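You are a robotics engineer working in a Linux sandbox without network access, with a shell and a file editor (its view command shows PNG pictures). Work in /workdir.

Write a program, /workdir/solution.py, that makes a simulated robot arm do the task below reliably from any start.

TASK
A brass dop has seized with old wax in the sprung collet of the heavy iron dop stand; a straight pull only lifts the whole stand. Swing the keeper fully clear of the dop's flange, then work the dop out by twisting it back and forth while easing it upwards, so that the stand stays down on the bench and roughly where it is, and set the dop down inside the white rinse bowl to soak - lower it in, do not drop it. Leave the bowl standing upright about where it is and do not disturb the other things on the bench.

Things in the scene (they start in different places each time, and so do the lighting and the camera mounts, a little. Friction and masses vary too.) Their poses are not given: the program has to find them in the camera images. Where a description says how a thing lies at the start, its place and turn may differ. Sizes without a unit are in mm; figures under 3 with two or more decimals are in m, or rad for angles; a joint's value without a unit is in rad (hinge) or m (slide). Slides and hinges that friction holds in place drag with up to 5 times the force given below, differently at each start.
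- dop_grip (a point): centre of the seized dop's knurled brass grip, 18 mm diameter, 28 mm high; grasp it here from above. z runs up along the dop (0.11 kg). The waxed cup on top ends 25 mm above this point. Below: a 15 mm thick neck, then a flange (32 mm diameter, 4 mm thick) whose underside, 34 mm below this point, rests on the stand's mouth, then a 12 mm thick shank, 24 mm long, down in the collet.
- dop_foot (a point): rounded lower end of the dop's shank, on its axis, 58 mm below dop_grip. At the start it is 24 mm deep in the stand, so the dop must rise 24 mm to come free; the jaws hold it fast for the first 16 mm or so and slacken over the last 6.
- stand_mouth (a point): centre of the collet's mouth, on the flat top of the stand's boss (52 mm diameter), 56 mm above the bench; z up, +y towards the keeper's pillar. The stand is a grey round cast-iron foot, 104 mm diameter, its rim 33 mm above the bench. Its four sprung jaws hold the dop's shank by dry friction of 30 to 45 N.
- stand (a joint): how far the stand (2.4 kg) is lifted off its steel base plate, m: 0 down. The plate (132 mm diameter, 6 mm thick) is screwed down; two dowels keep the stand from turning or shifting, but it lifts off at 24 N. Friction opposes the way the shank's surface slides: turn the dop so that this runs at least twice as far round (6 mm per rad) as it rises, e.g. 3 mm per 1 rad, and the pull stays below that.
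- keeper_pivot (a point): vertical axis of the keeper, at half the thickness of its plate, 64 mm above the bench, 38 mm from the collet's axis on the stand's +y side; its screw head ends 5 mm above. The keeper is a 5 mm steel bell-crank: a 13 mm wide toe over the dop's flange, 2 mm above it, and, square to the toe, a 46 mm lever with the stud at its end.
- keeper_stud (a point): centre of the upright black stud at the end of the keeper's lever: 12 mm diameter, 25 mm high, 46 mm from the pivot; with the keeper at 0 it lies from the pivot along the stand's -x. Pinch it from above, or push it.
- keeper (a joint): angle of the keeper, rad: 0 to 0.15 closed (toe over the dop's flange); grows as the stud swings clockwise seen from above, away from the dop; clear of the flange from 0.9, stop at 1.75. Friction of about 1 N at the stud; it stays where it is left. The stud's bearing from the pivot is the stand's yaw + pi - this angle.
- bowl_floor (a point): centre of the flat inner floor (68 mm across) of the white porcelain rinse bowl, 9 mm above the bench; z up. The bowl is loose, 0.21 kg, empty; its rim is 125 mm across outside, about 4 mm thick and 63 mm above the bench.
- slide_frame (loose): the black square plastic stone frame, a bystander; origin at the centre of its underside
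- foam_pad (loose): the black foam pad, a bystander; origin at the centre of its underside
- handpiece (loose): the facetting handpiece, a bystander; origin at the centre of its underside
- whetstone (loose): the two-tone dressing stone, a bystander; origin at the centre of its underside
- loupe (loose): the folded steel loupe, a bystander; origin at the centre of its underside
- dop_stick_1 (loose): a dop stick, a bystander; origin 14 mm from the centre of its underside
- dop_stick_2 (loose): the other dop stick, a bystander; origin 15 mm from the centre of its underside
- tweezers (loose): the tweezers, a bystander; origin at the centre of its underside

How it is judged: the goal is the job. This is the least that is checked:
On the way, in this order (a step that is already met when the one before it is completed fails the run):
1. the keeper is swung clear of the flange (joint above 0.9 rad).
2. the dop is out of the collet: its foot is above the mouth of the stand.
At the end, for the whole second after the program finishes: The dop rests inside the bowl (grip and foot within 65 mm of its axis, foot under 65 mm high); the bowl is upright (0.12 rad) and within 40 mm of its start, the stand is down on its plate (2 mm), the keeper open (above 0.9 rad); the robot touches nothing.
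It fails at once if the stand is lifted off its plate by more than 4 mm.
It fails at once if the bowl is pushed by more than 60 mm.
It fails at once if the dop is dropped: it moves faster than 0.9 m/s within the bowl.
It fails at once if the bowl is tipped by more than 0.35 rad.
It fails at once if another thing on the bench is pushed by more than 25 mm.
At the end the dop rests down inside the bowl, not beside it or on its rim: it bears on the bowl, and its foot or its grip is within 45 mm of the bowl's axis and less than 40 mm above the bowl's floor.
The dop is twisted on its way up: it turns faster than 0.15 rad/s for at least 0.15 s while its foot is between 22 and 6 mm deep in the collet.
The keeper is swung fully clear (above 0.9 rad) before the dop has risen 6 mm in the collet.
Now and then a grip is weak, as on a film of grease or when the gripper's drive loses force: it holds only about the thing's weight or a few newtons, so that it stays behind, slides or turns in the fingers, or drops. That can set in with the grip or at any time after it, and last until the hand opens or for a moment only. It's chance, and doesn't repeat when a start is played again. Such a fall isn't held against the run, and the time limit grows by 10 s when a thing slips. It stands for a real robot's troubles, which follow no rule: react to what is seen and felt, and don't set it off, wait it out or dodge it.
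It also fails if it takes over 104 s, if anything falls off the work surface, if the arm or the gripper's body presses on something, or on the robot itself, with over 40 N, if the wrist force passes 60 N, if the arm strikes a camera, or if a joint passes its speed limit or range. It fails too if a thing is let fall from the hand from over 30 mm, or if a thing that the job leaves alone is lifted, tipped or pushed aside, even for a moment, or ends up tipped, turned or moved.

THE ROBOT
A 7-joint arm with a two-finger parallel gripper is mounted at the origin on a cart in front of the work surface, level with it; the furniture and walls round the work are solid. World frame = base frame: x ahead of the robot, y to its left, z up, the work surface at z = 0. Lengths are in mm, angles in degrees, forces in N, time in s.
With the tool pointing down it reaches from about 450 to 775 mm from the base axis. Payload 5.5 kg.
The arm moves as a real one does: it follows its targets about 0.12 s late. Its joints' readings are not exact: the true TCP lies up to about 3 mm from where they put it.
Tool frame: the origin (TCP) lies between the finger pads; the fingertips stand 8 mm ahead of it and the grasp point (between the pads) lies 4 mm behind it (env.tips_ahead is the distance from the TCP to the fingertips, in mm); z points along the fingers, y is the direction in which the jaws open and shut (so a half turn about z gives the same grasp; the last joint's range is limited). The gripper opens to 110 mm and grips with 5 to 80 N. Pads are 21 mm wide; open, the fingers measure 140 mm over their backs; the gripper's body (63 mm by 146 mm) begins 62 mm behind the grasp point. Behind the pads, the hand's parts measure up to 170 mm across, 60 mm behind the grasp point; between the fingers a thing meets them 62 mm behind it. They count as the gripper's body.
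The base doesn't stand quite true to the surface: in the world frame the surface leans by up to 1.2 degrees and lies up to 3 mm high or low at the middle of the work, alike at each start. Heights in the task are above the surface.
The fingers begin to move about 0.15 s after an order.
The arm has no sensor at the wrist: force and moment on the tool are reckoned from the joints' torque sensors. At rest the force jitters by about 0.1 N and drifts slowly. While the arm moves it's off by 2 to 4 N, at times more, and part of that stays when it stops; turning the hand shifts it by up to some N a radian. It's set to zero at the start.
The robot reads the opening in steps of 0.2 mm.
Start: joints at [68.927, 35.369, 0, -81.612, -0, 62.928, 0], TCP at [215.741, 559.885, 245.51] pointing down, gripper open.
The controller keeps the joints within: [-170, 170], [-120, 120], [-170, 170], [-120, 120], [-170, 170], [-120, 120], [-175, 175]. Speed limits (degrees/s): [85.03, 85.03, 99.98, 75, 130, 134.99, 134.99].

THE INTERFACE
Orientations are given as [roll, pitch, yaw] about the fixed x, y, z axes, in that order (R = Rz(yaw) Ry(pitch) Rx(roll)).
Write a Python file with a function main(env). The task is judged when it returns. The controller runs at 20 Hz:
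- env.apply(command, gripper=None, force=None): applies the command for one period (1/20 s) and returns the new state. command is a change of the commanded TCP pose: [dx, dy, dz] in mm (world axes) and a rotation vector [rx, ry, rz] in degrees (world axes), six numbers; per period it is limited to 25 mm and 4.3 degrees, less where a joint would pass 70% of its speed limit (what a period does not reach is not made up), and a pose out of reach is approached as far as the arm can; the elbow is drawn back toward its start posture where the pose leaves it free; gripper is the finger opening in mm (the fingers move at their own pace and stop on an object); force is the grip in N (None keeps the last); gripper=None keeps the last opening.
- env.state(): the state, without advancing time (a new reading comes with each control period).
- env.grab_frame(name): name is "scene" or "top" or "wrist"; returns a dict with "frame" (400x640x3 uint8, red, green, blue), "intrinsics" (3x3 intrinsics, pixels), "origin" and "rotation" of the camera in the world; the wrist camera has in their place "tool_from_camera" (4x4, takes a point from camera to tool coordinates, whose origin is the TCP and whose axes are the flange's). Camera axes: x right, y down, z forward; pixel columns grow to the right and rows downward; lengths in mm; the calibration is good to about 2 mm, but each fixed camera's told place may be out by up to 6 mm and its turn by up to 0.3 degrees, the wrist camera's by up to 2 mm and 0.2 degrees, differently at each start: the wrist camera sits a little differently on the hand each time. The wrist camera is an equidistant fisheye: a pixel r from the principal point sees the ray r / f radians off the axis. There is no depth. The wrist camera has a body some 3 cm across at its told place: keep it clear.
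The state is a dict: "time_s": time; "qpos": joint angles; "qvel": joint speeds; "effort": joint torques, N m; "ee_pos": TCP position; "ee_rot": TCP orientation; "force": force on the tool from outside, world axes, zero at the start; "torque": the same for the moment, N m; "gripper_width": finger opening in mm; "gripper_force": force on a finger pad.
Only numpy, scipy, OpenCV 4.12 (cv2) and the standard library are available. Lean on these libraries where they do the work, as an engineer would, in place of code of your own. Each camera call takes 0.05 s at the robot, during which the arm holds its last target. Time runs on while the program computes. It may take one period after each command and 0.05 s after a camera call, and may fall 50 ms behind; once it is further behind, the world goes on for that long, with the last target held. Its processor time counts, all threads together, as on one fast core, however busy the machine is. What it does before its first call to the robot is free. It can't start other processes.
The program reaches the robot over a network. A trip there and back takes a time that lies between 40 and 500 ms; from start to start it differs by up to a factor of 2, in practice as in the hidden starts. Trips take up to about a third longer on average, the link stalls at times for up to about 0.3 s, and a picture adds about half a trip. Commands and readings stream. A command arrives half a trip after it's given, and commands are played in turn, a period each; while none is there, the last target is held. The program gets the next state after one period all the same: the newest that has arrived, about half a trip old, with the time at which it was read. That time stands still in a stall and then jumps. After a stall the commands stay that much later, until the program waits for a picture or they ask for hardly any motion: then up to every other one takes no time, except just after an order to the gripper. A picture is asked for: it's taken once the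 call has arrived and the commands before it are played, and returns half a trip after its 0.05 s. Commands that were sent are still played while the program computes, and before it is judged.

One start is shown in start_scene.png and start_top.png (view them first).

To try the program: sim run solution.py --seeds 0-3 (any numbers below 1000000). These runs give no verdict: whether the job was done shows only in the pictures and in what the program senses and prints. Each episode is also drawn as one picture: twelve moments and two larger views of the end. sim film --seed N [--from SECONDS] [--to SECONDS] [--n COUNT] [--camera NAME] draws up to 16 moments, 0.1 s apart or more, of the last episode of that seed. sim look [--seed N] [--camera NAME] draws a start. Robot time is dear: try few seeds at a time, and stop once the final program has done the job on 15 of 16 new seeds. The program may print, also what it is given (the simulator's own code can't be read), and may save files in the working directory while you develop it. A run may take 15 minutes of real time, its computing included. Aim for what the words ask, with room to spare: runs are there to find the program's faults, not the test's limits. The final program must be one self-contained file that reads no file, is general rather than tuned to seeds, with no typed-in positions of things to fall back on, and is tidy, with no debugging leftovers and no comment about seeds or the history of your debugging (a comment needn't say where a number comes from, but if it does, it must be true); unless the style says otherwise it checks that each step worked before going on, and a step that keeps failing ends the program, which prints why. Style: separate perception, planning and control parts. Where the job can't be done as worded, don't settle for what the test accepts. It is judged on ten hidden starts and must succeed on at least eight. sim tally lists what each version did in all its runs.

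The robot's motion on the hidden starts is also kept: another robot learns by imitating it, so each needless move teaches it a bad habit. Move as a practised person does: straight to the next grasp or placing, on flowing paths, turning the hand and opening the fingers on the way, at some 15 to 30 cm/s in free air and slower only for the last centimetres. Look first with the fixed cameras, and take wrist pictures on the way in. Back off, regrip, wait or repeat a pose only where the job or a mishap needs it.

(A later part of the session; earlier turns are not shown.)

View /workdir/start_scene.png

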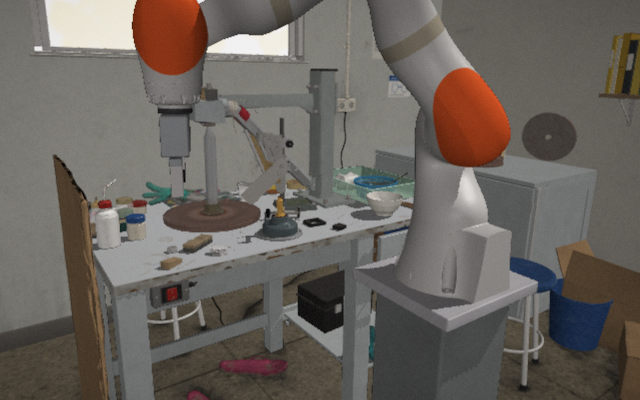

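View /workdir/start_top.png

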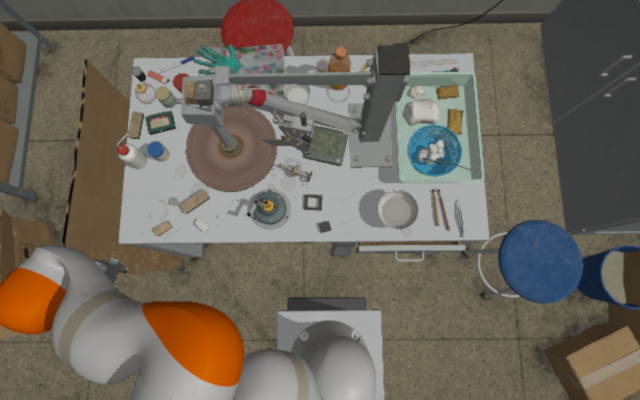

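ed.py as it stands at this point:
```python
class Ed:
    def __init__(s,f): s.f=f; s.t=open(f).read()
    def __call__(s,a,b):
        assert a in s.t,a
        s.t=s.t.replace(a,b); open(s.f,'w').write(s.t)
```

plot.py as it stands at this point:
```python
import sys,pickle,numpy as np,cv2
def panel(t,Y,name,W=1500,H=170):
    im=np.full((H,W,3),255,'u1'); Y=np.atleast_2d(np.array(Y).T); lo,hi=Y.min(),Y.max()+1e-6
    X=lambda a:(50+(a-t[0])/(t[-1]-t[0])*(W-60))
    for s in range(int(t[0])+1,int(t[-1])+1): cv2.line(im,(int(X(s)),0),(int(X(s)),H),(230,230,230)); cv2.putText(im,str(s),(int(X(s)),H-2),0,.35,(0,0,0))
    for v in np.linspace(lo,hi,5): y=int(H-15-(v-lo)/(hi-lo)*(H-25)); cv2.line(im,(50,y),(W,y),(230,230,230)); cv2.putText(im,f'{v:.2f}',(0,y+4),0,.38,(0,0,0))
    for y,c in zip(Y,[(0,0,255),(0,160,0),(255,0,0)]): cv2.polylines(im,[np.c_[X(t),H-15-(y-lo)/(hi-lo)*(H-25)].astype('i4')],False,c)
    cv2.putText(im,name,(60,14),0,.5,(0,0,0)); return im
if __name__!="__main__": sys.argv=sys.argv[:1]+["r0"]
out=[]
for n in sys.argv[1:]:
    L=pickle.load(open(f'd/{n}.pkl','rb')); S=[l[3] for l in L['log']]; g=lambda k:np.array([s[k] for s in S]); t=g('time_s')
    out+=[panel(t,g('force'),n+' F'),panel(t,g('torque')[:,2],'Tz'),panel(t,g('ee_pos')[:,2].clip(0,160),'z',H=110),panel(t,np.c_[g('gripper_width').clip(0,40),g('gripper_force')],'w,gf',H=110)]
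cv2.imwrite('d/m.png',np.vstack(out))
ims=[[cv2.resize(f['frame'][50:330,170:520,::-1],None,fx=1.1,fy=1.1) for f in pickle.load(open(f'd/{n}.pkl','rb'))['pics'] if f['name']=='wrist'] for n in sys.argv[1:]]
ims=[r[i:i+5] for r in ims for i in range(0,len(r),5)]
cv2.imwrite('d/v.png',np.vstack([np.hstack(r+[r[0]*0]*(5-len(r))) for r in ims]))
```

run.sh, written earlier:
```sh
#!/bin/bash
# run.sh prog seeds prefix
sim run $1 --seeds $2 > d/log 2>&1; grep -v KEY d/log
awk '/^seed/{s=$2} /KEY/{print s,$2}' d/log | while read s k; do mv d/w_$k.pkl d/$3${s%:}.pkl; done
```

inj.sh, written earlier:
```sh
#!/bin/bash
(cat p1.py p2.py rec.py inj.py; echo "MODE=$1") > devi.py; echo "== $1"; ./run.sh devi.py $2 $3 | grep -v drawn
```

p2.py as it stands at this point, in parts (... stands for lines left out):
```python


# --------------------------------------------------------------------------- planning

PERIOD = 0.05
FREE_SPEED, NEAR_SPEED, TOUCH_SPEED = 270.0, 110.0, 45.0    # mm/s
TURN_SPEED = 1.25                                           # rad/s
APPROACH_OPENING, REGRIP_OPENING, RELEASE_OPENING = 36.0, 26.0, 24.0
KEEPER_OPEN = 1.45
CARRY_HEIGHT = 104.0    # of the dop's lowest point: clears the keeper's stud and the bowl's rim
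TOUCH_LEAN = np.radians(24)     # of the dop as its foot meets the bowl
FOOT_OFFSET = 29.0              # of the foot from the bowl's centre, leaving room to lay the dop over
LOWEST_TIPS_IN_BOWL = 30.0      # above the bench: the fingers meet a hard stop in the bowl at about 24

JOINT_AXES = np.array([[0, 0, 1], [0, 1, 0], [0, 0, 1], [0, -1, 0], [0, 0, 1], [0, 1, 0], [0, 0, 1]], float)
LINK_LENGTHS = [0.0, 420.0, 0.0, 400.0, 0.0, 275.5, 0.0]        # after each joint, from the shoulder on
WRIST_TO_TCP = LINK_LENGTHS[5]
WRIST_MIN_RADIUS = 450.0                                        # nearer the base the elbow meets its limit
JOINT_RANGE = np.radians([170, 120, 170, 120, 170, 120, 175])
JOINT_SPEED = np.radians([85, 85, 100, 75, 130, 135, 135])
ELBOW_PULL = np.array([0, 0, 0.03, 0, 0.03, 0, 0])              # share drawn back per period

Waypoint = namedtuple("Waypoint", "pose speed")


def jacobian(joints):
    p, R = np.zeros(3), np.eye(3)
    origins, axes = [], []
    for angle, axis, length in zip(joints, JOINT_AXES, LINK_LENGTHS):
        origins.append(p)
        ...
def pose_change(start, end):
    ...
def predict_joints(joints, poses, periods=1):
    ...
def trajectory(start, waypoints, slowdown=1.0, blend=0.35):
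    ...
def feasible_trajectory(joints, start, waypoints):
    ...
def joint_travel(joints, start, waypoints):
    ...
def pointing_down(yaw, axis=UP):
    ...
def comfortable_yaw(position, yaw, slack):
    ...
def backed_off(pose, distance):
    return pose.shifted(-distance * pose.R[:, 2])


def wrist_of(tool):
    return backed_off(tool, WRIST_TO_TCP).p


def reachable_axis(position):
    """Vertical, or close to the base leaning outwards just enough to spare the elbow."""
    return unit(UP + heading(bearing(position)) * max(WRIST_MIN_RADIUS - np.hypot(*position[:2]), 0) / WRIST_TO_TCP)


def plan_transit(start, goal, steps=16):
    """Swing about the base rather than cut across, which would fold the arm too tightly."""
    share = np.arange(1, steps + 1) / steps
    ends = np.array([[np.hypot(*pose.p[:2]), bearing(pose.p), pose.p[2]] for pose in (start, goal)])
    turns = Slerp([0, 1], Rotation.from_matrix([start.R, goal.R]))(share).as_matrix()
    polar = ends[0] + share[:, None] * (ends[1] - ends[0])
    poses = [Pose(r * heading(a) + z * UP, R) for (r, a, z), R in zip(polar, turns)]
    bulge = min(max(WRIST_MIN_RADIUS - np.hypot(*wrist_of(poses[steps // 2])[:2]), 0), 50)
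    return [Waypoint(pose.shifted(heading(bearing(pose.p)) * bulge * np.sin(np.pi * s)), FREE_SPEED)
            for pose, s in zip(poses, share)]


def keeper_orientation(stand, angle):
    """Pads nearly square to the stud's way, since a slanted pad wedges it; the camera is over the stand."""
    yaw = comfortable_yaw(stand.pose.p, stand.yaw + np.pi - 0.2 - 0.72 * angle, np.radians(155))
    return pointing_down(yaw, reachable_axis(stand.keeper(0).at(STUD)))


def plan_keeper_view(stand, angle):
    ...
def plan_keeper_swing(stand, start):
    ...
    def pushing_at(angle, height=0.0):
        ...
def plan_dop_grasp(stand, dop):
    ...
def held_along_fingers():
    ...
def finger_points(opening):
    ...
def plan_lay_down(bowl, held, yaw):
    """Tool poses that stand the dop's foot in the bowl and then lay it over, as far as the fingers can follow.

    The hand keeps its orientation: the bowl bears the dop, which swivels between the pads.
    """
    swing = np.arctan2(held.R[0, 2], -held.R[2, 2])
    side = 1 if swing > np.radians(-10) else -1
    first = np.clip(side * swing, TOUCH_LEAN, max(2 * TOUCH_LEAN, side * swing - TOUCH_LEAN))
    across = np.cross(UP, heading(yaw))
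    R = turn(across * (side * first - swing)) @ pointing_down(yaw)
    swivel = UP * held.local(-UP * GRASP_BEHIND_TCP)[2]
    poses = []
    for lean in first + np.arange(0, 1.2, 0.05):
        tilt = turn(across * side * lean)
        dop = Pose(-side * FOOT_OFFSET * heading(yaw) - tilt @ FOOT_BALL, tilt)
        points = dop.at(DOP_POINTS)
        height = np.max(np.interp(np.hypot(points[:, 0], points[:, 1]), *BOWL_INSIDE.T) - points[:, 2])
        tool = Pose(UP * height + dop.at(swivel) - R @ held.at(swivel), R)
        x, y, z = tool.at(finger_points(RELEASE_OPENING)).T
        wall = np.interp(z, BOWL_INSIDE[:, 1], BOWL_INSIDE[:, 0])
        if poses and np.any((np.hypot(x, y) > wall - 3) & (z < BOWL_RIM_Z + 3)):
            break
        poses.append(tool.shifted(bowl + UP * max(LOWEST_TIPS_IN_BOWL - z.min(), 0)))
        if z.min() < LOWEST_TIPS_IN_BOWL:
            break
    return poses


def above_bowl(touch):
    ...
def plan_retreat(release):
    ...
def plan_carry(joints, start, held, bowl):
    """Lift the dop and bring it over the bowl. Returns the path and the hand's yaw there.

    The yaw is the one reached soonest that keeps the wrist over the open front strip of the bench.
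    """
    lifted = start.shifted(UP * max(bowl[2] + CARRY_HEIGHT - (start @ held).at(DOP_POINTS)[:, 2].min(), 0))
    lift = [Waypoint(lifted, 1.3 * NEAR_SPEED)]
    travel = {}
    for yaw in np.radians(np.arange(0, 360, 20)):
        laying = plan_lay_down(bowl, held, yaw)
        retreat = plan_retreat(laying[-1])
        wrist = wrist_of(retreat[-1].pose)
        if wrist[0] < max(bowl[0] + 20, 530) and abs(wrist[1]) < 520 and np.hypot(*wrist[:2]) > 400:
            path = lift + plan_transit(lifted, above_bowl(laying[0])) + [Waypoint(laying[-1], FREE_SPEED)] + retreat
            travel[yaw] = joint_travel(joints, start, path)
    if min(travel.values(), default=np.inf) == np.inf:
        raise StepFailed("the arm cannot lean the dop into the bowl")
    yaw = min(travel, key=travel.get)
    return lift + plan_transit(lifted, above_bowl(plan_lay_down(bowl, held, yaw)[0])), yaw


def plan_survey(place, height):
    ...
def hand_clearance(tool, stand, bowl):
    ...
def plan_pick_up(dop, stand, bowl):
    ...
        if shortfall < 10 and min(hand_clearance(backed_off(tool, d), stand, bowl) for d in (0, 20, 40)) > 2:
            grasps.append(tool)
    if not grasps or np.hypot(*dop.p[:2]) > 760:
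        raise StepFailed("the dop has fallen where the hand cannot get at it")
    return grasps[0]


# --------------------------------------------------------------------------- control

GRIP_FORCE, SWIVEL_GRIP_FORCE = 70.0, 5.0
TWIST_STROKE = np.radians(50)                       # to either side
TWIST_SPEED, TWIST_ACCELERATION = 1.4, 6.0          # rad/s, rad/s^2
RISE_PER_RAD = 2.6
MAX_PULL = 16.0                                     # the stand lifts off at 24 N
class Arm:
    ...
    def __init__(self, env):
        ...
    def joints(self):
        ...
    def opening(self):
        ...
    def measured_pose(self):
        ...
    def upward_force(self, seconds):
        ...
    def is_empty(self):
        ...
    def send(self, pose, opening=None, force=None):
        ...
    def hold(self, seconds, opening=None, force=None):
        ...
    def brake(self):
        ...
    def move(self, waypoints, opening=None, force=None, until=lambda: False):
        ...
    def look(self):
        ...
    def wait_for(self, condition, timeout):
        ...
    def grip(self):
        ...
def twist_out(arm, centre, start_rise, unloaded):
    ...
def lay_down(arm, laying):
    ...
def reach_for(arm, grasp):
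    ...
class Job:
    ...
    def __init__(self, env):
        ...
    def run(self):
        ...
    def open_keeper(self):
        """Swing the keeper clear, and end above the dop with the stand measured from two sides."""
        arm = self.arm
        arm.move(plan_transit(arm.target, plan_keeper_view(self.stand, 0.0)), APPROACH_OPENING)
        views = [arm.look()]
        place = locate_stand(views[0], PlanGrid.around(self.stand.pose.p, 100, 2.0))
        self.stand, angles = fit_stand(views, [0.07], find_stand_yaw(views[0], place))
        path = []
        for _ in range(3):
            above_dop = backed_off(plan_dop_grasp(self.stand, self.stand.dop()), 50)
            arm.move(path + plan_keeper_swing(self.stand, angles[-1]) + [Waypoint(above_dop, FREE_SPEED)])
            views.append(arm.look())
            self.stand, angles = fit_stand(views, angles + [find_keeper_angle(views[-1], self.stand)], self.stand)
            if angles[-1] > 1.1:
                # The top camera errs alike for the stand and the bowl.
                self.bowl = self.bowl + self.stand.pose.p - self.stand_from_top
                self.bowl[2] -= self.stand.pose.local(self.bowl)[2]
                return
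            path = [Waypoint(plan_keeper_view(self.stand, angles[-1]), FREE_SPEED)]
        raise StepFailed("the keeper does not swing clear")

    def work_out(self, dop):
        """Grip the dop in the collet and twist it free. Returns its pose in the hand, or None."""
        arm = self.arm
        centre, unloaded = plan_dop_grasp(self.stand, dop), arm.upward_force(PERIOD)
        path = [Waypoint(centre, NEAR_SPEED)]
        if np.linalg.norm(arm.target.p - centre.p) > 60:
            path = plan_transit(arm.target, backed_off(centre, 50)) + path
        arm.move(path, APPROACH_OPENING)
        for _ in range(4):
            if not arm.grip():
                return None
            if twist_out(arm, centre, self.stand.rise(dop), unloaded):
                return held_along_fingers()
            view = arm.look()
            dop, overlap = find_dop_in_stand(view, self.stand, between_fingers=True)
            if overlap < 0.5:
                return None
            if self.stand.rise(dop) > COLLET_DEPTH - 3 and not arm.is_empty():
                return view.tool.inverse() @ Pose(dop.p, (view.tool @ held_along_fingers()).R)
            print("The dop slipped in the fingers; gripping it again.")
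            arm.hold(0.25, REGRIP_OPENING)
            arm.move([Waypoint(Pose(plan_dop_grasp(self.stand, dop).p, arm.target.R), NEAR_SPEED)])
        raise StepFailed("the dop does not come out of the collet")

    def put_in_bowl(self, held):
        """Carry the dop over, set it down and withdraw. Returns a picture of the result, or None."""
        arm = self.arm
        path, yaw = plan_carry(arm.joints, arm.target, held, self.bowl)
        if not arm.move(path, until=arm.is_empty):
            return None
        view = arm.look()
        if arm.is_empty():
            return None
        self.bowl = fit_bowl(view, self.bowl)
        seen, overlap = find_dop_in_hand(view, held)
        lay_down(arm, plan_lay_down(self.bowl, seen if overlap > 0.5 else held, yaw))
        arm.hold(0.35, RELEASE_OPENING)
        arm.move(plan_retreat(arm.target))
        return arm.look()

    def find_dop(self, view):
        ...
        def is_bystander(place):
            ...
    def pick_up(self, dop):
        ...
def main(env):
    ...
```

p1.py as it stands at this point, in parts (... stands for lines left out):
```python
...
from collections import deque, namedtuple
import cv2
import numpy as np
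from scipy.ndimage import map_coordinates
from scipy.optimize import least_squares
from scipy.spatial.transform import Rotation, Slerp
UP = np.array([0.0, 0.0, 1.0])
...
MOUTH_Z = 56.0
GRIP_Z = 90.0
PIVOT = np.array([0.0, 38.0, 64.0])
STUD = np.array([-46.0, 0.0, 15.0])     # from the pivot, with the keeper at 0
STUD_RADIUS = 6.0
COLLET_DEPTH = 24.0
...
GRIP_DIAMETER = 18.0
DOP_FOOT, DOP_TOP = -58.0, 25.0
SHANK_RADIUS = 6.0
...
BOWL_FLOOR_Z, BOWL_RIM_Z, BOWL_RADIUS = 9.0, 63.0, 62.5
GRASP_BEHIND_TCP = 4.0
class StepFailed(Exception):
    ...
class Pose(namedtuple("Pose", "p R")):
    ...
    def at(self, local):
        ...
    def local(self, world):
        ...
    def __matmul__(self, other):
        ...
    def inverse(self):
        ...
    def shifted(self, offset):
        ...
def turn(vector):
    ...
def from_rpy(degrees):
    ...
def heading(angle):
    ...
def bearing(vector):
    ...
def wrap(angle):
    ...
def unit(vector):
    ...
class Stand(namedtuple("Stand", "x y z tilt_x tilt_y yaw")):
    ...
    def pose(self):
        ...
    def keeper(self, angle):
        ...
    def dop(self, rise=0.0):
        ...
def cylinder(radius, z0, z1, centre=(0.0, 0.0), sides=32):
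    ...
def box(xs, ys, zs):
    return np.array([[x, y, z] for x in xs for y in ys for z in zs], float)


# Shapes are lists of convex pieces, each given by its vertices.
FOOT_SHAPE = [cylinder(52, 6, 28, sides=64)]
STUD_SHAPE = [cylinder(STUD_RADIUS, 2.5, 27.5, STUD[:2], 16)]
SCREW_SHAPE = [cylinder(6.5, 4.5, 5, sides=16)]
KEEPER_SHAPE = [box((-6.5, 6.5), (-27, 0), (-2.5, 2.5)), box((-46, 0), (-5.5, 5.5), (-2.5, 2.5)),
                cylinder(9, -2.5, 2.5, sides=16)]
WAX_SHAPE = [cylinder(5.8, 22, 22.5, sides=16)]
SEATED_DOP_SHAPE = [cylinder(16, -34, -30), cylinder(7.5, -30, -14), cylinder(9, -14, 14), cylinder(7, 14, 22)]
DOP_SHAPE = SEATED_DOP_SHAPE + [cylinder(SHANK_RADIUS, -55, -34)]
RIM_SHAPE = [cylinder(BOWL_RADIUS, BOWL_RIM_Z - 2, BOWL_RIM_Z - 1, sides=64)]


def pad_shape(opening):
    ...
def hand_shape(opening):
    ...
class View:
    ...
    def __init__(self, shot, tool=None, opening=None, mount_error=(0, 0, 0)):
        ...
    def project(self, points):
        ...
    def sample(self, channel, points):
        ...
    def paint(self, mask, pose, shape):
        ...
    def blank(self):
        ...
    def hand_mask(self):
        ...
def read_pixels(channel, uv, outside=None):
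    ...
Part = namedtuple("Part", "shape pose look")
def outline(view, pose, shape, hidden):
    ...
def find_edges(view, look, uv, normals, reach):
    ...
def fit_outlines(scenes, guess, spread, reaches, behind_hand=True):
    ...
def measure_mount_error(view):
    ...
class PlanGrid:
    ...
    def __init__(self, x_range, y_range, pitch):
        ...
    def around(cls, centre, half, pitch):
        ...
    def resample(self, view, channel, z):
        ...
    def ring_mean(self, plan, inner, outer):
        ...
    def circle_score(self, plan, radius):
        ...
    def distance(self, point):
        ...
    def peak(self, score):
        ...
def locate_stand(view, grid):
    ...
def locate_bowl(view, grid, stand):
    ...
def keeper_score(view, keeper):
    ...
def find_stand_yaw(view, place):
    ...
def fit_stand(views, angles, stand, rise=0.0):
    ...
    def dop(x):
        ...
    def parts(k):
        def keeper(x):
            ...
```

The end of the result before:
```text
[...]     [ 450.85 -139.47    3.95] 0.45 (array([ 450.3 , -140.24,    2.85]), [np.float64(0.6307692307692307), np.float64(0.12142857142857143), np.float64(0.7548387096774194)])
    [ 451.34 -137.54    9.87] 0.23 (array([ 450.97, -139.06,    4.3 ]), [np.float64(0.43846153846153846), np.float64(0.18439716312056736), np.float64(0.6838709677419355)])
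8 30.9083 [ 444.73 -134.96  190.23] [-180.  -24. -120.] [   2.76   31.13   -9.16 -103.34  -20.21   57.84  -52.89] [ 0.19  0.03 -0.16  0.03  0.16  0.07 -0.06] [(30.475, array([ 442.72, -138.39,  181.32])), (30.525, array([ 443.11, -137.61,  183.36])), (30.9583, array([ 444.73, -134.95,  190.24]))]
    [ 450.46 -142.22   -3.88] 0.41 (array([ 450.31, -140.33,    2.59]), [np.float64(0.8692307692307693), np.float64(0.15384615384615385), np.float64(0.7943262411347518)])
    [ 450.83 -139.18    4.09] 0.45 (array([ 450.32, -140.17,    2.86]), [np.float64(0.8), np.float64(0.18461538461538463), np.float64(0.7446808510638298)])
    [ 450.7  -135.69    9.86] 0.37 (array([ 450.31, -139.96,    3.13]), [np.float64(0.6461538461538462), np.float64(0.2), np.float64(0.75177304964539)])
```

```bash
cd /workdir; python3 - <<'E'
from ed import Ed
r=Ed('p1.py')
def between(a,b): return r.t[r.t.index(a):r.t.index(b)]
r('''    place, support = fit_outlines([(view, hidden, rings)], start, [3, 3, 0.5], (3, 2))
    return place, np.mean(support)
''','''    place, support = fit_outlines([(view, hidden, rings)], start, [4, 4, 4], (5, 3, 2, 2))
    return place, np.mean(np.sort(support)[1:])     # in flat light one of the rings may not show
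''')
E
cat > t10.py <<'E'
exec(open('p1.py').read())
import pickle,glob,sys
np.set_printoptions(precision=2,suppress=True,linewidth=200)
def mk(f,e=(0,0,0)):
    st=f['st']; return View(f,Pose(st['ee_pos'],from_rpy(st['ee_rot'])),st['gripper_width'],e)
G=PlanGrid((280,780),(-620,620),2.5); A=[]
for n in sys.argv[1:] or sorted(glob.glob('d/r*.pkl'))+['d/a6.pkl','d/a10.pkl']:
    L=pickle.load(open(n,'rb')); P=L['pics']; top=View(P[0]); s=locate_stand(top,G); b=locate_bowl(top,G,s)
    if len(P)<5: continue
    e=measure_mount_error(mk(P[1])); v=mk(P[1],e); st,a,m=measure_stand(v,s); st,a,m=measure_keeper([v,mk(P[2],e)],a,st,1.38)
    b=b+st.pose.p-s; b[2]-=st.pose.local(b)[2]
    v=mk(P[-2],e); p,m=fit_bowl(v,b); p2,m2=fit_bowl(mk(P[-1],e),b); H=Pose(-UP*4,np.diag([1.,-1,-1])); h,o=find_dop_in_hand(v,H)
    S=[l[3] for l in L['log'][P[-2]['i']:P[-1]['i']]]; low=np.array([(Pose(x['ee_pos'],from_rpy(x['ee_rot']))@h).at(FOOT_BALL)[2]-15 for x in S]); F=np.array([x['force'][2] for x in S])
    c=[i for i in range(3,len(S)) if low[i]<8 and F[i]-F[i-3:i].min()>3.2]
    tips=min(Pose(x['ee_pos'],from_rpy(x['ee_rot'])).at(box((-10.5,10.5),(-20,20),(8,)))[:,2].min() for x in S)
    t=(low[c[0]]+low[c[0]-1])/2 if c else np.nan
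    print(n,'stand',round(st.z,1),'prior',round(b[2],1),'vis',round(p[2],1),round(m,2),'vis2',round(p2[2],1),'touch',round(t,1),'tips',round(tips-t,1),'moved',(p2-p)[:2]); A.append(np.array([st.z,b[2],p[2]])-t)
print(np.nanmean(A,0),np.nanstd(A,0))
E
python3 t10.py
```

```text
d/r0.pkl stand -2.1 prior -3.4 vis -2.0 0.99 vis2 -1.9 touch -0.7 tips 33.7 moved [0.16 0.35]
d/r1.pkl stand -0.9 prior -1.3 vis -2.9 0.99 vis2 -3.2 touch nan tips nan moved [ 0.31 -0.51]
d/r11.pkl stand -2.6 prior -2.1 vis -1.9 0.8 vis2 -2.5 touch -2.6 tips 30.4 moved [ 0.67 -5.49]
d/r12.pkl stand 0.4 prior 0.6 vis -2.1 0.93 vis2 -2.5 touch -1.4 tips 31.8 moved [-0.    2.28]
d/r2.pkl stand -2.3 prior -1.8 vis -2.0 0.85 vis2 -2.3 touch -1.8 tips 29.7 moved [ 1.17 -5.92]
d/r3.pkl stand -1.3 prior -1.4 vis -2.6 0.96 vis2 -2.6 touch -2.7 tips 38.0 moved [ 0.06 -0.85]
d/r4.pkl stand -3.1 prior -3.4 vis -3.5 0.97 vis2 -3.2 touch -1.0 tips 27.5 moved [-1.75 -7.62]
d/r5.pkl stand -0.6 prior -0.8 vis -2.6 0.98 vis2 -3.1 touch -2.3 tips 31.5 moved [-0.69  3.6 ]
d/r7.pkl stand -0.4 prior -1.4 vis -2.8 0.95 vis2 -3.0 touch -2.4 tips 31.3 moved [2.16 3.84]
d/r8.pkl stand -3.1 prior -3.5 vis -1.9 0.96 vis2 -1.9 touch -0.8 tips 27.0 moved [-2.56 -8.45]
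d/r9.pkl stand -1.0 prior -1.0 vis -2.4 0.96 vis2 -2.7 touch -2.5 tips 31.3 moved [-0.92  3.71]
d/a6.pkl stand -1.8 prior -2.5 vis -1.7 1.0 vis2 -1.6 touch -0.3 tips 28.0 moved [-0.62 -0.41]
d/a10.pkl stand -1.3 prior -0.7 vis -3.0 0.99 vis2 -3.3 touch -2.1 tips 31.2 moved [ 0.32 -0.42]
[ 0.12 -0.07 -0.66] [1.54 1.77 0.8 ]
```

```bash
cd /workdir; python3 - <<'E'
from ed import Ed
r=Ed('p2.py')
def between(a,b): return r.t[r.t.index(a):r.t.index(b)]
r(between("def reachable_axis","def plan_transit"),'''def reachable_axis(position):
    """Vertical, or leaning just enough to keep the wrist out from the base and back from the machine."""
    outwards = heading(bearing(position)) * max(WRIST_MIN_RADIUS - np.hypot(*position[:2]), 0)
    back = heading(np.pi) * max(position[0] - WRIST_MAX_X, 0)
    return unit(UP + (outwards + back) / WRIST_TO_TCP)


''')
r("reachable_axis(stand.keeper(0).at(STUD))","reachable_axis(stand.keeper(angle).at(STUD))")
r("max(bowl[0] + 20, 530)","max(bowl[0] + 20, WRIST_MAX_X)")
r(between("JOINT_AXES =","JOINT_RANGE ="),'''WRIST_MIN_RADIUS = 450.0        # nearer the base the elbow meets its limit
WRIST_MAX_X = 530.0             # the back of the bench is taken up by the tall lap machine

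JOINT_AXES = np.array([[0, 0, 1], [0, 1, 0], [0, 0, 1], [0, -1, 0], [0, 0, 1], [0, 1, 0], [0, 0, 1]], float)
WRIST_TO_TCP = 275.5
LINK_LENGTHS = [0.0, 420.0, 0.0, 400.0, 0.0, WRIST_TO_TCP, 0.0]     # after each joint, from the shoulder on
''')
r("ELBOW_PULL = np.array([0, 0, 0.03, 0, 0.03, 0, 0])              # share drawn back per period","ELBOW_PULL = np.array([0, 0, 0.03, 0, 0.03, 0, 0])                  # share drawn back per period")
r("LOWEST_TIPS_IN_BOWL = 30.0","LOWEST_TIPS_IN_BOWL = 29.0")
r(between("    best, best_cost = None, np.inf\n","# --------------------------------------------------------------------------- control"),'''    options = []
    for roll, pitch, along, higher in product((0, -0.3, 0.3, -0.6, 0.6), (towards_cup, 0, -towards_cup),
                                              (-3, -11), (0, 5)):
        R = turn(dop.R[:, 2] * roll) @ upright @ turn([0, pitch, 0])
        tool = Pose(dop.at(UP * along) + R[:, 2] * GRASP_BEHIND_TCP, R)
        short = higher + max(stand.z + 3 - tool.at(tips)[:, 2].min(), 0) / -R[2, 2]
        tool = backed_off(tool, short)
        wrist = wrist_of(tool)
        if (short < 9 and wrist[0] < WRIST_MAX_X + 30 and 420 < np.hypot(*wrist[:2]) < 760
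                and min(hand_clearance(backed_off(tool, d), stand, bowl) for d in (0, 20, 40)) > 2):
            awkward = abs(roll) + abs(pitch - towards_cup) + abs(along) / 40 + higher / 10
            options.append((awkward + 10 * clutter_at(tool.at(tips)), tool))
    if not options or dop.p[0] > WRIST_MAX_X + 90:
        raise StepFailed("the dop has fallen where the hand cannot get at it")
    return min(options, key=lambda option: option[0])[1]


''')
r("arm.hold(0.35, RELEASE_OPENING)","arm.hold(0.25, RELEASE_OPENING)")
r("REGRIP_OPENING, RELEASE_OPENING = 36.0, 30.0, 24.0, 24.0","RELEASE_OPENING = 36.0, 30.0, 24.0")
r("REGRIP_OPENING","RELEASE_OPENING")
r('''        self.bowl[2] -= self.stand.pose.local(self.bowl)[2]
''','')
r("KEEPER_MATCH, BOWL_MATCH = 0.4, 0.45","KEEPER_MATCH, BOWL_MATCH = 0.4, 0.5")
r=Ed('p1.py')
r("WAX_SHAPE = [cylinder(5.8","WAX_SHAPE = [cylinder(5.8")
E
cat p1.py p2.py > solution.py; python3 t4.py | head -3; awk 'length>120{print FILENAME": "FNR}' solution.py; python3 -m pyflakes solution.py 2>&1 | head; wc -l solution.py; sed -n '/--- control/,$p' solution.py
```

```bash
cd /workdir; ./inj.sh "('drop',100)" 0 a; ./inj.sh "('drop',60)" 13 a; ./inj.sh "('open',6.3,.6)" 16 a; cat p1.py p2.py rec.py > dev.py; ./run.sh dev.py 15,18 r | grep -v drawn; python3 plot.py a0 a13 a16 r15 r18
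```

```text
1.1368683772161603e-13
184 [ 69.  56.  24. 117.  26.  63. 134.  63.  60.  45. 116.  21.  80. 146.   3.] [ 69.  43.  20. 110.  21.  63.  79.  29.  50.  31. 110.  12.  48.  96.   2.]
[[-2.5, 58.8], [-0.1, 57.7], [2.2, 56.5], [4.4, 55.2], [6.5, 53.7], [8.6, 52.1], [10.6, 50.4], [12.5, 48.6], [14.4, 46.7], [16.1, 44.8], [17.7, 42.8], [19.2, 40.8], [20.7, 40.6]]
1085 solution.py
# --------------------------------------------------------------------------- control

GRIP_FORCE, SWIVEL_GRIP_FORCE = 70.0, 5.0
TWIST_STROKE = np.radians(50)                       # to either side
TWIST_SPEED, TWIST_ACCELERATION = 1.4, 6.0          # rad/s, rad/s^2
RISE_PER_RAD = 2.6
MAX_PULL = 16.0                                     # the stand lifts off at 24 N


class Arm:
    """Streams poses to the robot and keeps its latest readings."""

    def __init__(self, env):
        self.env = env
        self.readings = deque([env.state()], maxlen=40)
        self.target = self.measured_pose()
        self.step = np.zeros(6)
        self.mount_error = None

    @property
    def joints(self):
        return np.radians(self.readings[-1]["qpos"])

    @property
    def opening(self):
        return self.readings[-1]["gripper_width"]

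    def measured_pose(self):
        state = self.readings[-1]
        return Pose(np.array(state["ee_pos"], float), from_rpy(state["ee_rot"]))

    def upward_force(self, seconds):
        return np.mean([state["force"][2] for state in list(self.readings)[-round(seconds / PERIOD):]])

    def grip_has_failed(self):
        """Whether the pads have pressed far more weakly than ordered for the last half second."""
        return all(state["gripper_force"] < 0.2 * GRIP_FORCE for state in list(self.readings)[-10:])

    def is_empty(self):
        return self.opening < 10

    def send(self, pose, opening=None, force=None):
        self.step = pose_change(self.target, pose)
        command = np.r_[self.step[:3], np.degrees(self.step[3:])]
        self.readings.append(self.env.apply(command, gripper=opening, force=force))
        self.target = pose

    def hold(self, seconds, opening=None, force=None):
        for _ in range(round(seconds / PERIOD)):
            self.send(self.target, opening, force)
            opening = force = None

    def brake(self):
        step = self.step
        if np.linalg.norm(step * [1, 1, 1, 100, 100, 100]) > 2:
            for share in (0.8, 0.6, 0.4, 0.2):
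                self.send(Pose(self.target.p + share * step[:3], turn(share * step[3:]) @ self.target.R))

    def move(self, waypoints, opening=None, force=None, until=lambda: False):
        """Follow the waypoints; returns False if the condition cut the move short."""
        for pose in feasible_trajectory(self.joints, self.target, waypoints):
            self.send(pose, opening, force)
            opening = force = None
            if until():
                self.brake()
                return False
        return True

    def look(self):
        """A wrist picture, taken once the arm has caught up with its target."""
        self.hold(0.15)
        shot = self.env.grab_frame("wrist")
        self.readings.append(self.env.state())
        if np.linalg.norm(self.measured_pose().p - self.target.p) > 1.5:
            self.hold(0.8)
            self.target = self.measured_pose()
        tool = self.measured_pose()
        if self.mount_error is None:
            self.mount_error = measure_mount_error(View(shot, tool, self.opening))
        return View(shot, tool, self.opening, self.mount_error)

    def wait_for(self, condition, timeout):
        for _ in range(round(timeout / PERIOD)):
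            if condition():
                return True
            self.hold(PERIOD)
        return False

    def grip(self):
        """Close the fingers; returns whether they stopped on something as thick as the dop."""
        self.hold(0.25, 0.0, GRIP_FORCE)
        self.wait_for(lambda: self.opening < GRIP_DIAMETER + 3 and
                      abs(self.opening - self.readings[-2]["gripper_width"]) < 0.5, 2.0)
        return abs(self.opening - GRIP_DIAMETER) < 4


def twist_out(arm, centre, start_rise, unloaded):
    """Twist the gripped dop back and forth about the centre pose while easing it upwards.

    The dop is let rise only while it turns and the pull is well below the stand's weight.
    Returns True once the jaws have been felt to push the rounded foot out, False if the
    feel is wrong: a pull that does not let up, no drag where there should be, the fingers
    closing in, or no end to it.
    """
    start, width = arm.target, arm.opening
    offset = bearing(centre.R.T @ start.R[:, 0])
    side = -1 if offset > 0.1 else 1
    angle = speed = travel = 0.0
    free_at = None
    for _ in range(round(20 / PERIOD)):
        felt_travel = -start.local(arm.measured_pose().p)[2]
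        pull = unloaded - arm.upward_force(0.2)
        if free_at is None and pull < -5 and start_rise + felt_travel > JAWS_SLACKEN_RISE - 4:
            free_at = felt_travel + COLLET_DEPTH - JAWS_SLACKEN_RISE - 2
        no_drag = felt_travel > 3.5 and unloaded - arm.upward_force(0.8) < 3
        slipping = (start_rise + felt_travel < JAWS_SLACKEN_RISE - 1
                    and (no_drag or felt_travel > 1 and arm.grip_has_failed()))
        if free_at is not None and travel > free_at:
            arm.brake()
            return True
        if unloaded - arm.upward_force(1.0) > MAX_PULL + 2:
            arm.brake()
            arm.move([Waypoint(backed_off(arm.target, -min(travel, 2)), TOUCH_SPEED)])
            return False
        if arm.opening < width - 1.5 or free_at is None and (slipping or start_rise + travel > COLLET_DEPTH + 3):
            break
        left = max(TWIST_STROKE - side * (offset + angle), 0)
        speed = min(TWIST_SPEED, speed + TWIST_ACCELERATION * PERIOD, np.sqrt(2 * TWIST_ACCELERATION * left))
        step = min(speed * PERIOD, left)
        angle += side * step
        rise_per_rad = RISE_PER_RAD if free_at is None else 3 * RISE_PER_RAD
        travel += rise_per_rad * step * speed / TWIST_SPEED * np.clip((MAX_PULL - pull) / 3, 0, 1)
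        if step >= left:
            side, speed = -side, 0.0
        arm.send(start @ Pose(-UP * travel, turn(UP * angle)))
    arm.brake()
    return False


def lay_down(arm, laying):
    """Lower the dop onto its foot, ease the grip and lay it over; stops short if it jams."""
    unloaded, touch = arm.upward_force(0.1), laying[0]
    path = [Waypoint(touch.shifted(UP * 30), 0.8 * FREE_SPEED), Waypoint(touch.shifted(UP * 6), NEAR_SPEED)]
    path += [Waypoint(pose, TOUCH_SPEED) for pose in laying]
    for pose in feasible_trajectory(arm.joints, arm.target, path):
        arm.send(pose, force=SWIVEL_GRIP_FORCE if pose.p[2] < touch.p[2] + 14 else None)
        if arm.upward_force(0.15) - unloaded > 14:
            arm.brake()
            return


def reach_for(arm, grasp):
    """Move in along the fingers, feeling for things on the bench; if they meet one, ease off it."""
    arm.move([Waypoint(backed_off(grasp, 40), 1.5 * NEAR_SPEED), Waypoint(backed_off(grasp, 14), TOUCH_SPEED)])
    unloaded = arm.upward_force(0.1)
    if not arm.move([Waypoint(grasp, CREEP_SPEED)], until=lambda: arm.upward_force(PERIOD) - unloaded > 5):
        arm.send(backed_off(arm.measured_pose(), 1.5))


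# --------------------------------------------------------------------------- the job

KEEPER_MATCH, BOWL_MATCH = 0.4, 0.5    # least share of the outline that must be found in a picture


class Job:
    """The steps of the job, each checked before the next begins."""

    def __init__(self, env):
        bench = PlanGrid((280, 780), (-620, 620), 2.5)
        self.arm = Arm(env)
        self.top = View(env.grab_frame("top"))
        self.stand_from_top = locate_stand(self.top, bench)
        self.stand = likely_yaws(self.top, Stand(*self.stand_from_top, 0, 0, 0))[0]
        self.bowl = locate_bowl(self.top, bench, self.stand_from_top)

    def run(self):
        self.open_keeper()
        self.bowl = self.bowl + self.stand.pose.p - self.stand_from_top     # the top camera errs alike for both
        dop, view = self.stand.dop(), None
        for _ in range(4):
            held = self.work_out(dop) if self.stand.holds(dop) else self.pick_up(dop, view)
            dop, view = self.find_dop(self.put_in_bowl(held) if held else None)
            if lies_in_bowl(dop, self.bowl):
                print("The dop lies in the rinse bowl.")
                return
            print("The dop is not in the bowl; going for it again.")
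        raise StepFailed("the dop keeps getting away")

    def approach_stand(self):
        """Go above the keeper's stud and measure the stand. Returns the picture and the keeper's angle."""
        for extra_height in (0, 30, 60):
            above = plan_keeper_view(self.stand, 0.0).shifted(UP * extra_height)
            self.arm.move(plan_transit(self.arm.target, above), APPROACH_OPENING)
            view = self.arm.look()
            self.stand, (angle,), match = measure_stand(view, self.stand.pose.p)
            if match > KEEPER_MATCH:
                return view, angle
        raise StepFailed("the keeper cannot be made out on the stand")

    def open_keeper(self):
        """Swing the keeper clear, and end above the dop with the stand measured from two sides."""
        view, angle = self.approach_stand()
        views, angles, path = [view], [angle], []
        for _ in range(3):
            above_dop = Waypoint(backed_off(plan_dop_grasp(self.stand, self.stand.dop()), 50), FREE_SPEED)
            self.arm.move(path + plan_keeper_swing(self.stand, angle) + [above_dop])
            views.append(self.arm.look())
            self.stand, angles, match = measure_keeper(views, angles, self.stand, KEEPER_OPEN - 0.07)
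            if match > KEEPER_MATCH:
                angle = angles[-1]
                if angle > 1.1:
                    return
            path = [Waypoint(plan_keeper_view(self.stand, angle), FREE_SPEED)]
        raise StepFailed("the keeper does not swing clear")

    def work_out(self, dop):
        """Grip the dop in the collet and twist it free. Returns its pose in the hand, or None."""
        arm = self.arm
        centre, unloaded = plan_dop_grasp(self.stand, dop), arm.upward_force(PERIOD)
        path = [Waypoint(centre, NEAR_SPEED)]
        if np.linalg.norm(arm.target.p - centre.p) > 60:
            path = plan_transit(arm.target, backed_off(centre, 50)) + path
        arm.move(path, APPROACH_OPENING)
        for _ in range(4):
            if not arm.grip():
                return None
            if twist_out(arm, centre, self.stand.rise(dop), unloaded):
                return held_along_fingers()
            view = arm.look()
            dop, overlap = find_dop_in_stand(view, self.stand, between_fingers=True)
            if overlap < 0.5:
                return None
            if self.stand.rise(dop) > COLLET_DEPTH - 3 and not arm.is_empty():
                return view.tool.inverse() @ Pose(dop.p, (view.tool @ held_along_fingers()).R)
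            print("The dop slipped in the fingers; gripping it again.")
            arm.hold(0.25, RELEASE_OPENING)
            arm.move([Waypoint(Pose(plan_dop_grasp(self.stand, dop).p, arm.target.R), NEAR_SPEED)])
        raise StepFailed("the dop does not come out of the collet")

    def measure_bowl(self):
        """Measure the bowl from above it, backing away for a fuller view if need be. Returns the picture."""
        for _ in range(3):
            view = self.arm.look()
            place, match = fit_bowl(view, self.bowl)
            if match > BOWL_MATCH:
                self.bowl = place
                return view
            self.arm.move([Waypoint(backed_off(self.arm.target, 35), NEAR_SPEED)])
        raise StepFailed("the bowl cannot be made out under the hand")

    def put_in_bowl(self, held):
        """Carry the dop over, set it down and withdraw. Returns a picture of the result, or None."""
        arm = self.arm
        path, yaw = plan_carry(arm.joints, arm.target, held, self.bowl)
        if not arm.move(path, until=arm.is_empty):
            return None
        view = self.measure_bowl()
        if arm.is_empty():
            return None
        seen, overlap = find_dop_in_hand(view, held)
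        lay_down(arm, plan_lay_down(self.bowl, seen if overlap > 0.5 else held, yaw))
        arm.hold(0.25, RELEASE_OPENING)
        arm.move(plan_retreat(arm.target))
        return arm.look()

    def may_lie_at(self, place):
        near = min(np.linalg.norm((place - centre)[:2]) for centre in (self.stand.pose.p, self.bowl))
        return near < 85 or was_bare_bench(self.top, place)

    def spot_dop(self, view):
        dop, overlap = find_dop_in_stand(view, self.stand, between_fingers=False)
        if overlap > 0.7 and self.stand.holds(dop):
            return dop
        return find_loose_dop(view, self.stand.z, self.may_lie_at)

    def find_dop(self, view):
        """Find the dop in the given picture or, failing that, from above the bench. Returns it and the picture."""
        arm = self.arm
        dop = self.spot_dop(view) if view else None
        lookouts = [np.r_[arm.target.p[:2], self.stand.z], self.stand.pose.p, self.bowl,
                    (self.stand.pose.p + self.bowl) / 2 + [100, 0, 0]]
        while dop is None:
            if not lookouts:
                raise StepFailed("the dop is nowhere to be seen")
            if arm.opening < APPROACH_OPENING - 2:
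                arm.hold(0.25, APPROACH_OPENING)
            clear = arm.target.shifted(UP * max(self.stand.z + 150 - arm.target.p[2], 0))
            arm.move([Waypoint(clear, 1.5 * NEAR_SPEED)] + plan_transit(clear, plan_survey(lookouts.pop(0))))
            view = arm.look()
            dop = self.spot_dop(view)
        return dop, view

    def pick_up(self, dop, first_view):
        """Pick up the fallen dop, after a second look on the way in. Returns its pose in the hand, or None."""
        arm, views = self.arm, [first_view]
        grasp = plan_pick_up(dop, self.stand, self.bowl, partial(clutter, views))
        arm.move(plan_transit(arm.target, backed_off(grasp, 125)), PICK_UP_OPENING)
        views.append(arm.look())
        dop = find_loose_dop(views[-1], self.stand.z, self.may_lie_at)
        if dop is None:
            return None
        from_both, overlap = fit_dop(views, [dop], [10, 10, 10, 0.2, 0.2])
        if overlap > 0.6:
            dop = from_both
        reach_for(arm, plan_pick_up(dop, self.stand, self.bowl, partial(clutter, views)))
        if not arm.grip():
            return None
        held = arm.target.inverse() @ dop
        return Pose(held.p * [1, 0, 1], turn([0, np.arctan2(held.R[0, 2], held.R[2, 2]), 0]))


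def main(env):
    try:
        Job(env).run()
    except StepFailed as failure:
        print("Stopped:", failure)
Traceback (most recent call last):
  File "/workdir/t4.py", line 27, in <module>
    d=Pose(np.array([470,0,12.]),turn(UP*y)@turn([0,1.71,0])); g=plan_pick_up(d,st,np.array([450,-200,0])); print(g.p,(g.inverse()@d).R[:,2])
                                                                 ~~~~~~~~~~~~^^^^^^^^^^^^^^^^^^^^^^^^^^^^^
TypeError: plan_pick_up() missing 1 required positional argument: 'clutter_at'
```

```text
== ('drop',100)
seed 0: ran (30.66 s, 0.3 s of it while the program computed)
  peaks (forces smoothed over 0.04 s; joint_speed as a share of its limit): {'wrist_N': 15.8, 'joint_speed': 0.58}
  printed:
    2.3 measure_stand [440.32 254.04  -2.74   0.33  -0.07 -15.51] 0.07 0.73
    6.2 measure_keeper [440.33 254.28  -2.25   0.3   -0.08 -15.27] 0.07 1.37 0.67
    14.4 twist_out True
    drop at 15.4917 [472.24418068 153.15209558 153.01849073]
    18.6 find_dop_in_stand P[440.2 253.9  90.5] z[-0.   -0.01  1.  ] 0.14
    18.6 find_loose_dop P[421.3  28.7  12.4] z[-0.96 -0.21  0.17]
    The dop is not in the bowl; going for it again.
    18.6 plan_pick_up P[431.8  31.1  10.3] z[-0.1  -0.01 -0.99]
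    19.9 find_loose_dop P[421.   26.6  11.1] z[-0.98 -0.18  0.07]
    19.9 plan_pick_up P[432.9  29.3  11.2] z[-0.1  -0.01 -1.  ]
    26.5 fit_bowl [ 450.29 -140.62    2.6 ] 0.67
    26.5 find_dop_in_hand P[11.8 -0.1 -3.9] z[1.   0.01 0.01] 0.85
    29.3 find_dop_in_stand P[440.1 253.6 129.7] z[-0.   -0.01  1.  ] 0.0
    29.3 find_loose_dop P[ 428.4 -175.    14.7] z[-0.45 -0.73  0.52]
    The dop lies in the rinse bowl.
1 run
== ('drop',60)
seed 13: ran (23.43 s, 0.32 s of it while the program computed)
  peaks (forces smoothed over 0.04 s; joint_speed as a share of its limit): {'wrist_N': 15.7, 'joint_speed': 0.57}
  printed:
    3.7 measure_stand [ 438.9  -140.22   -0.77   -0.21   -0.14  -19.84] 0.07 0.79
    7.6 measure_keeper [ 439.34 -139.8    -0.31   -0.37   -0.13  -19.23] 0.07 1.4 0.69
    15.9 twist_out True
    drop at 16.975 [468.09291021 -68.93160676 155.06443626]
    20.1 find_dop_in_stand P[ 439.2 -139.3   91. ] z[-0.    0.01  1.  ] 0.14
    20.1 find_loose_dop None
    22.0 find_dop_in_stand P[ 439.1 -139.2   90. ] z[-0.    0.01  1.  ] 0.25
    22.0 find_loose_dop P[387.2  82.5  11.1] z[-0.8   0.59 -0.16]
    The dop is not in the bowl; going for it again.
    Stopped: the dop has fallen where the hand cannot get at it
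1 run
== ('open',6.3,.6)
seed 16: ran (29.28 s, 0.29 s of it while the program computed)
  peaks (forces smoothed over 0.04 s; joint_speed as a share of its limit): {'wrist_N': 14.35, 'joint_speed': 0.5}
  printed:
    2.6 measure_stand [449.11 261.89  -2.41   0.13   0.04 -33.68] 0.14 0.83
    6.5 measure_keeper [449.31 262.07  -2.34   0.05  -0.04 -33.52] 0.14 1.38 0.7
    14.9 twist_out False
    15.3 find_dop_in_stand P[449.2 262.   90.2] z[ 0. -0.  1.] 0.33
    16.8 find_dop_in_stand P[449.2 262.   87.6] z[-0. -0.  1.] 0.21
    16.8 find_loose_dop P[485.  137.1   8.4] z[ 0.94 -0.34 -0.07]
    The dop is not in the bowl; going for it again.
    16.8 plan_pick_up P[482.2 138.1   8.7] z[ 0.  0. -1.]
    18.1 find_loose_dop P[484.5 137.1   6.5] z[ 0.79 -0.38 -0.48]
    18.1 plan_pick_up P[482.9 138.2   8.7] z[ 0.  0. -1.]
    25.2 fit_bowl [ 491.89 -140.29   -1.36] 0.93
    25.2 find_dop_in_hand P[-1.1  0.1 -1. ] z[-0.89 -0.03  0.46] 0.95
    27.9 find_dop_in_stand P[449.2 262.  129.7] z[-0. -0.  1.] 0.0
    27.9 find_loose_dop P[ 483.1 -170.4   34.5] z[-0.19 -0.96  0.21]
    The dop lies in the rinse bowl.
1 run
seed 15: ran (22.14 s, 0.33 s of it while the program computed)
  peaks (forces smoothed over 0.04 s; joint_speed as a share of its limit): {'wrist_N': 14.26, 'joint_speed': 0.5}
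  printed:
    2.7 measure_stand [500.39 163.17  -2.7    0.31  -0.01 -37.36] 0.14 0.84
    6.6 measure_keeper [500.66 163.46  -2.     0.24  -0.04 -36.73] 0.14 1.37 0.69
    14.9 twist_out True
    17.4 fit_bowl [ 446.17 -226.34   -1.66] 1.0
    17.4 find_dop_in_hand P[ 0.  -0.3 -4.4] z[-0.01  0.   -1.  ] 0.84
    20.7 find_dop_in_stand P[500.6 162.9 130. ] z[-0. -0.  1.] 0.0
    20.7 find_loose_dop P[ 448.  -205.9   10.1] z[0.14 0.99 0.  ]
    The dop lies in the rinse bowl.
seed 18: ran (23.63 s, 0.27 s of it while the program computed)
  peaks (forces smoothed over 0.04 s; joint_speed as a share of its limit): {'wrist_N': 15.27, 'joint_speed': 0.5}
  printed:
    4.0 measure_stand [ 502.27 -156.5    -1.19    0.     -0.08  -34.22] 0.14 0.86
    7.9 measure_keeper [ 502.7  -156.1    -0.82   -0.14   -0.13  -33.75] 0.13 1.4 0.65
    16.3 twist_out True
    19.0 fit_bowl [447.67 211.38  -2.3 ] 0.96
    19.0 find_dop_in_hand P[ 0.  -0.3 -4.3] z[-0.01 -0.   -1.  ] 0.83
    22.3 find_dop_in_stand P[ 502.4 -155.8  131.2] z[-0.  0.  1.] 0.0
    22.3 find_loose_dop P[453.3 191.   14.3] z[ 0.19 -0.95  0.24]
    The dop lies in the rinse bowl.
2 run
```

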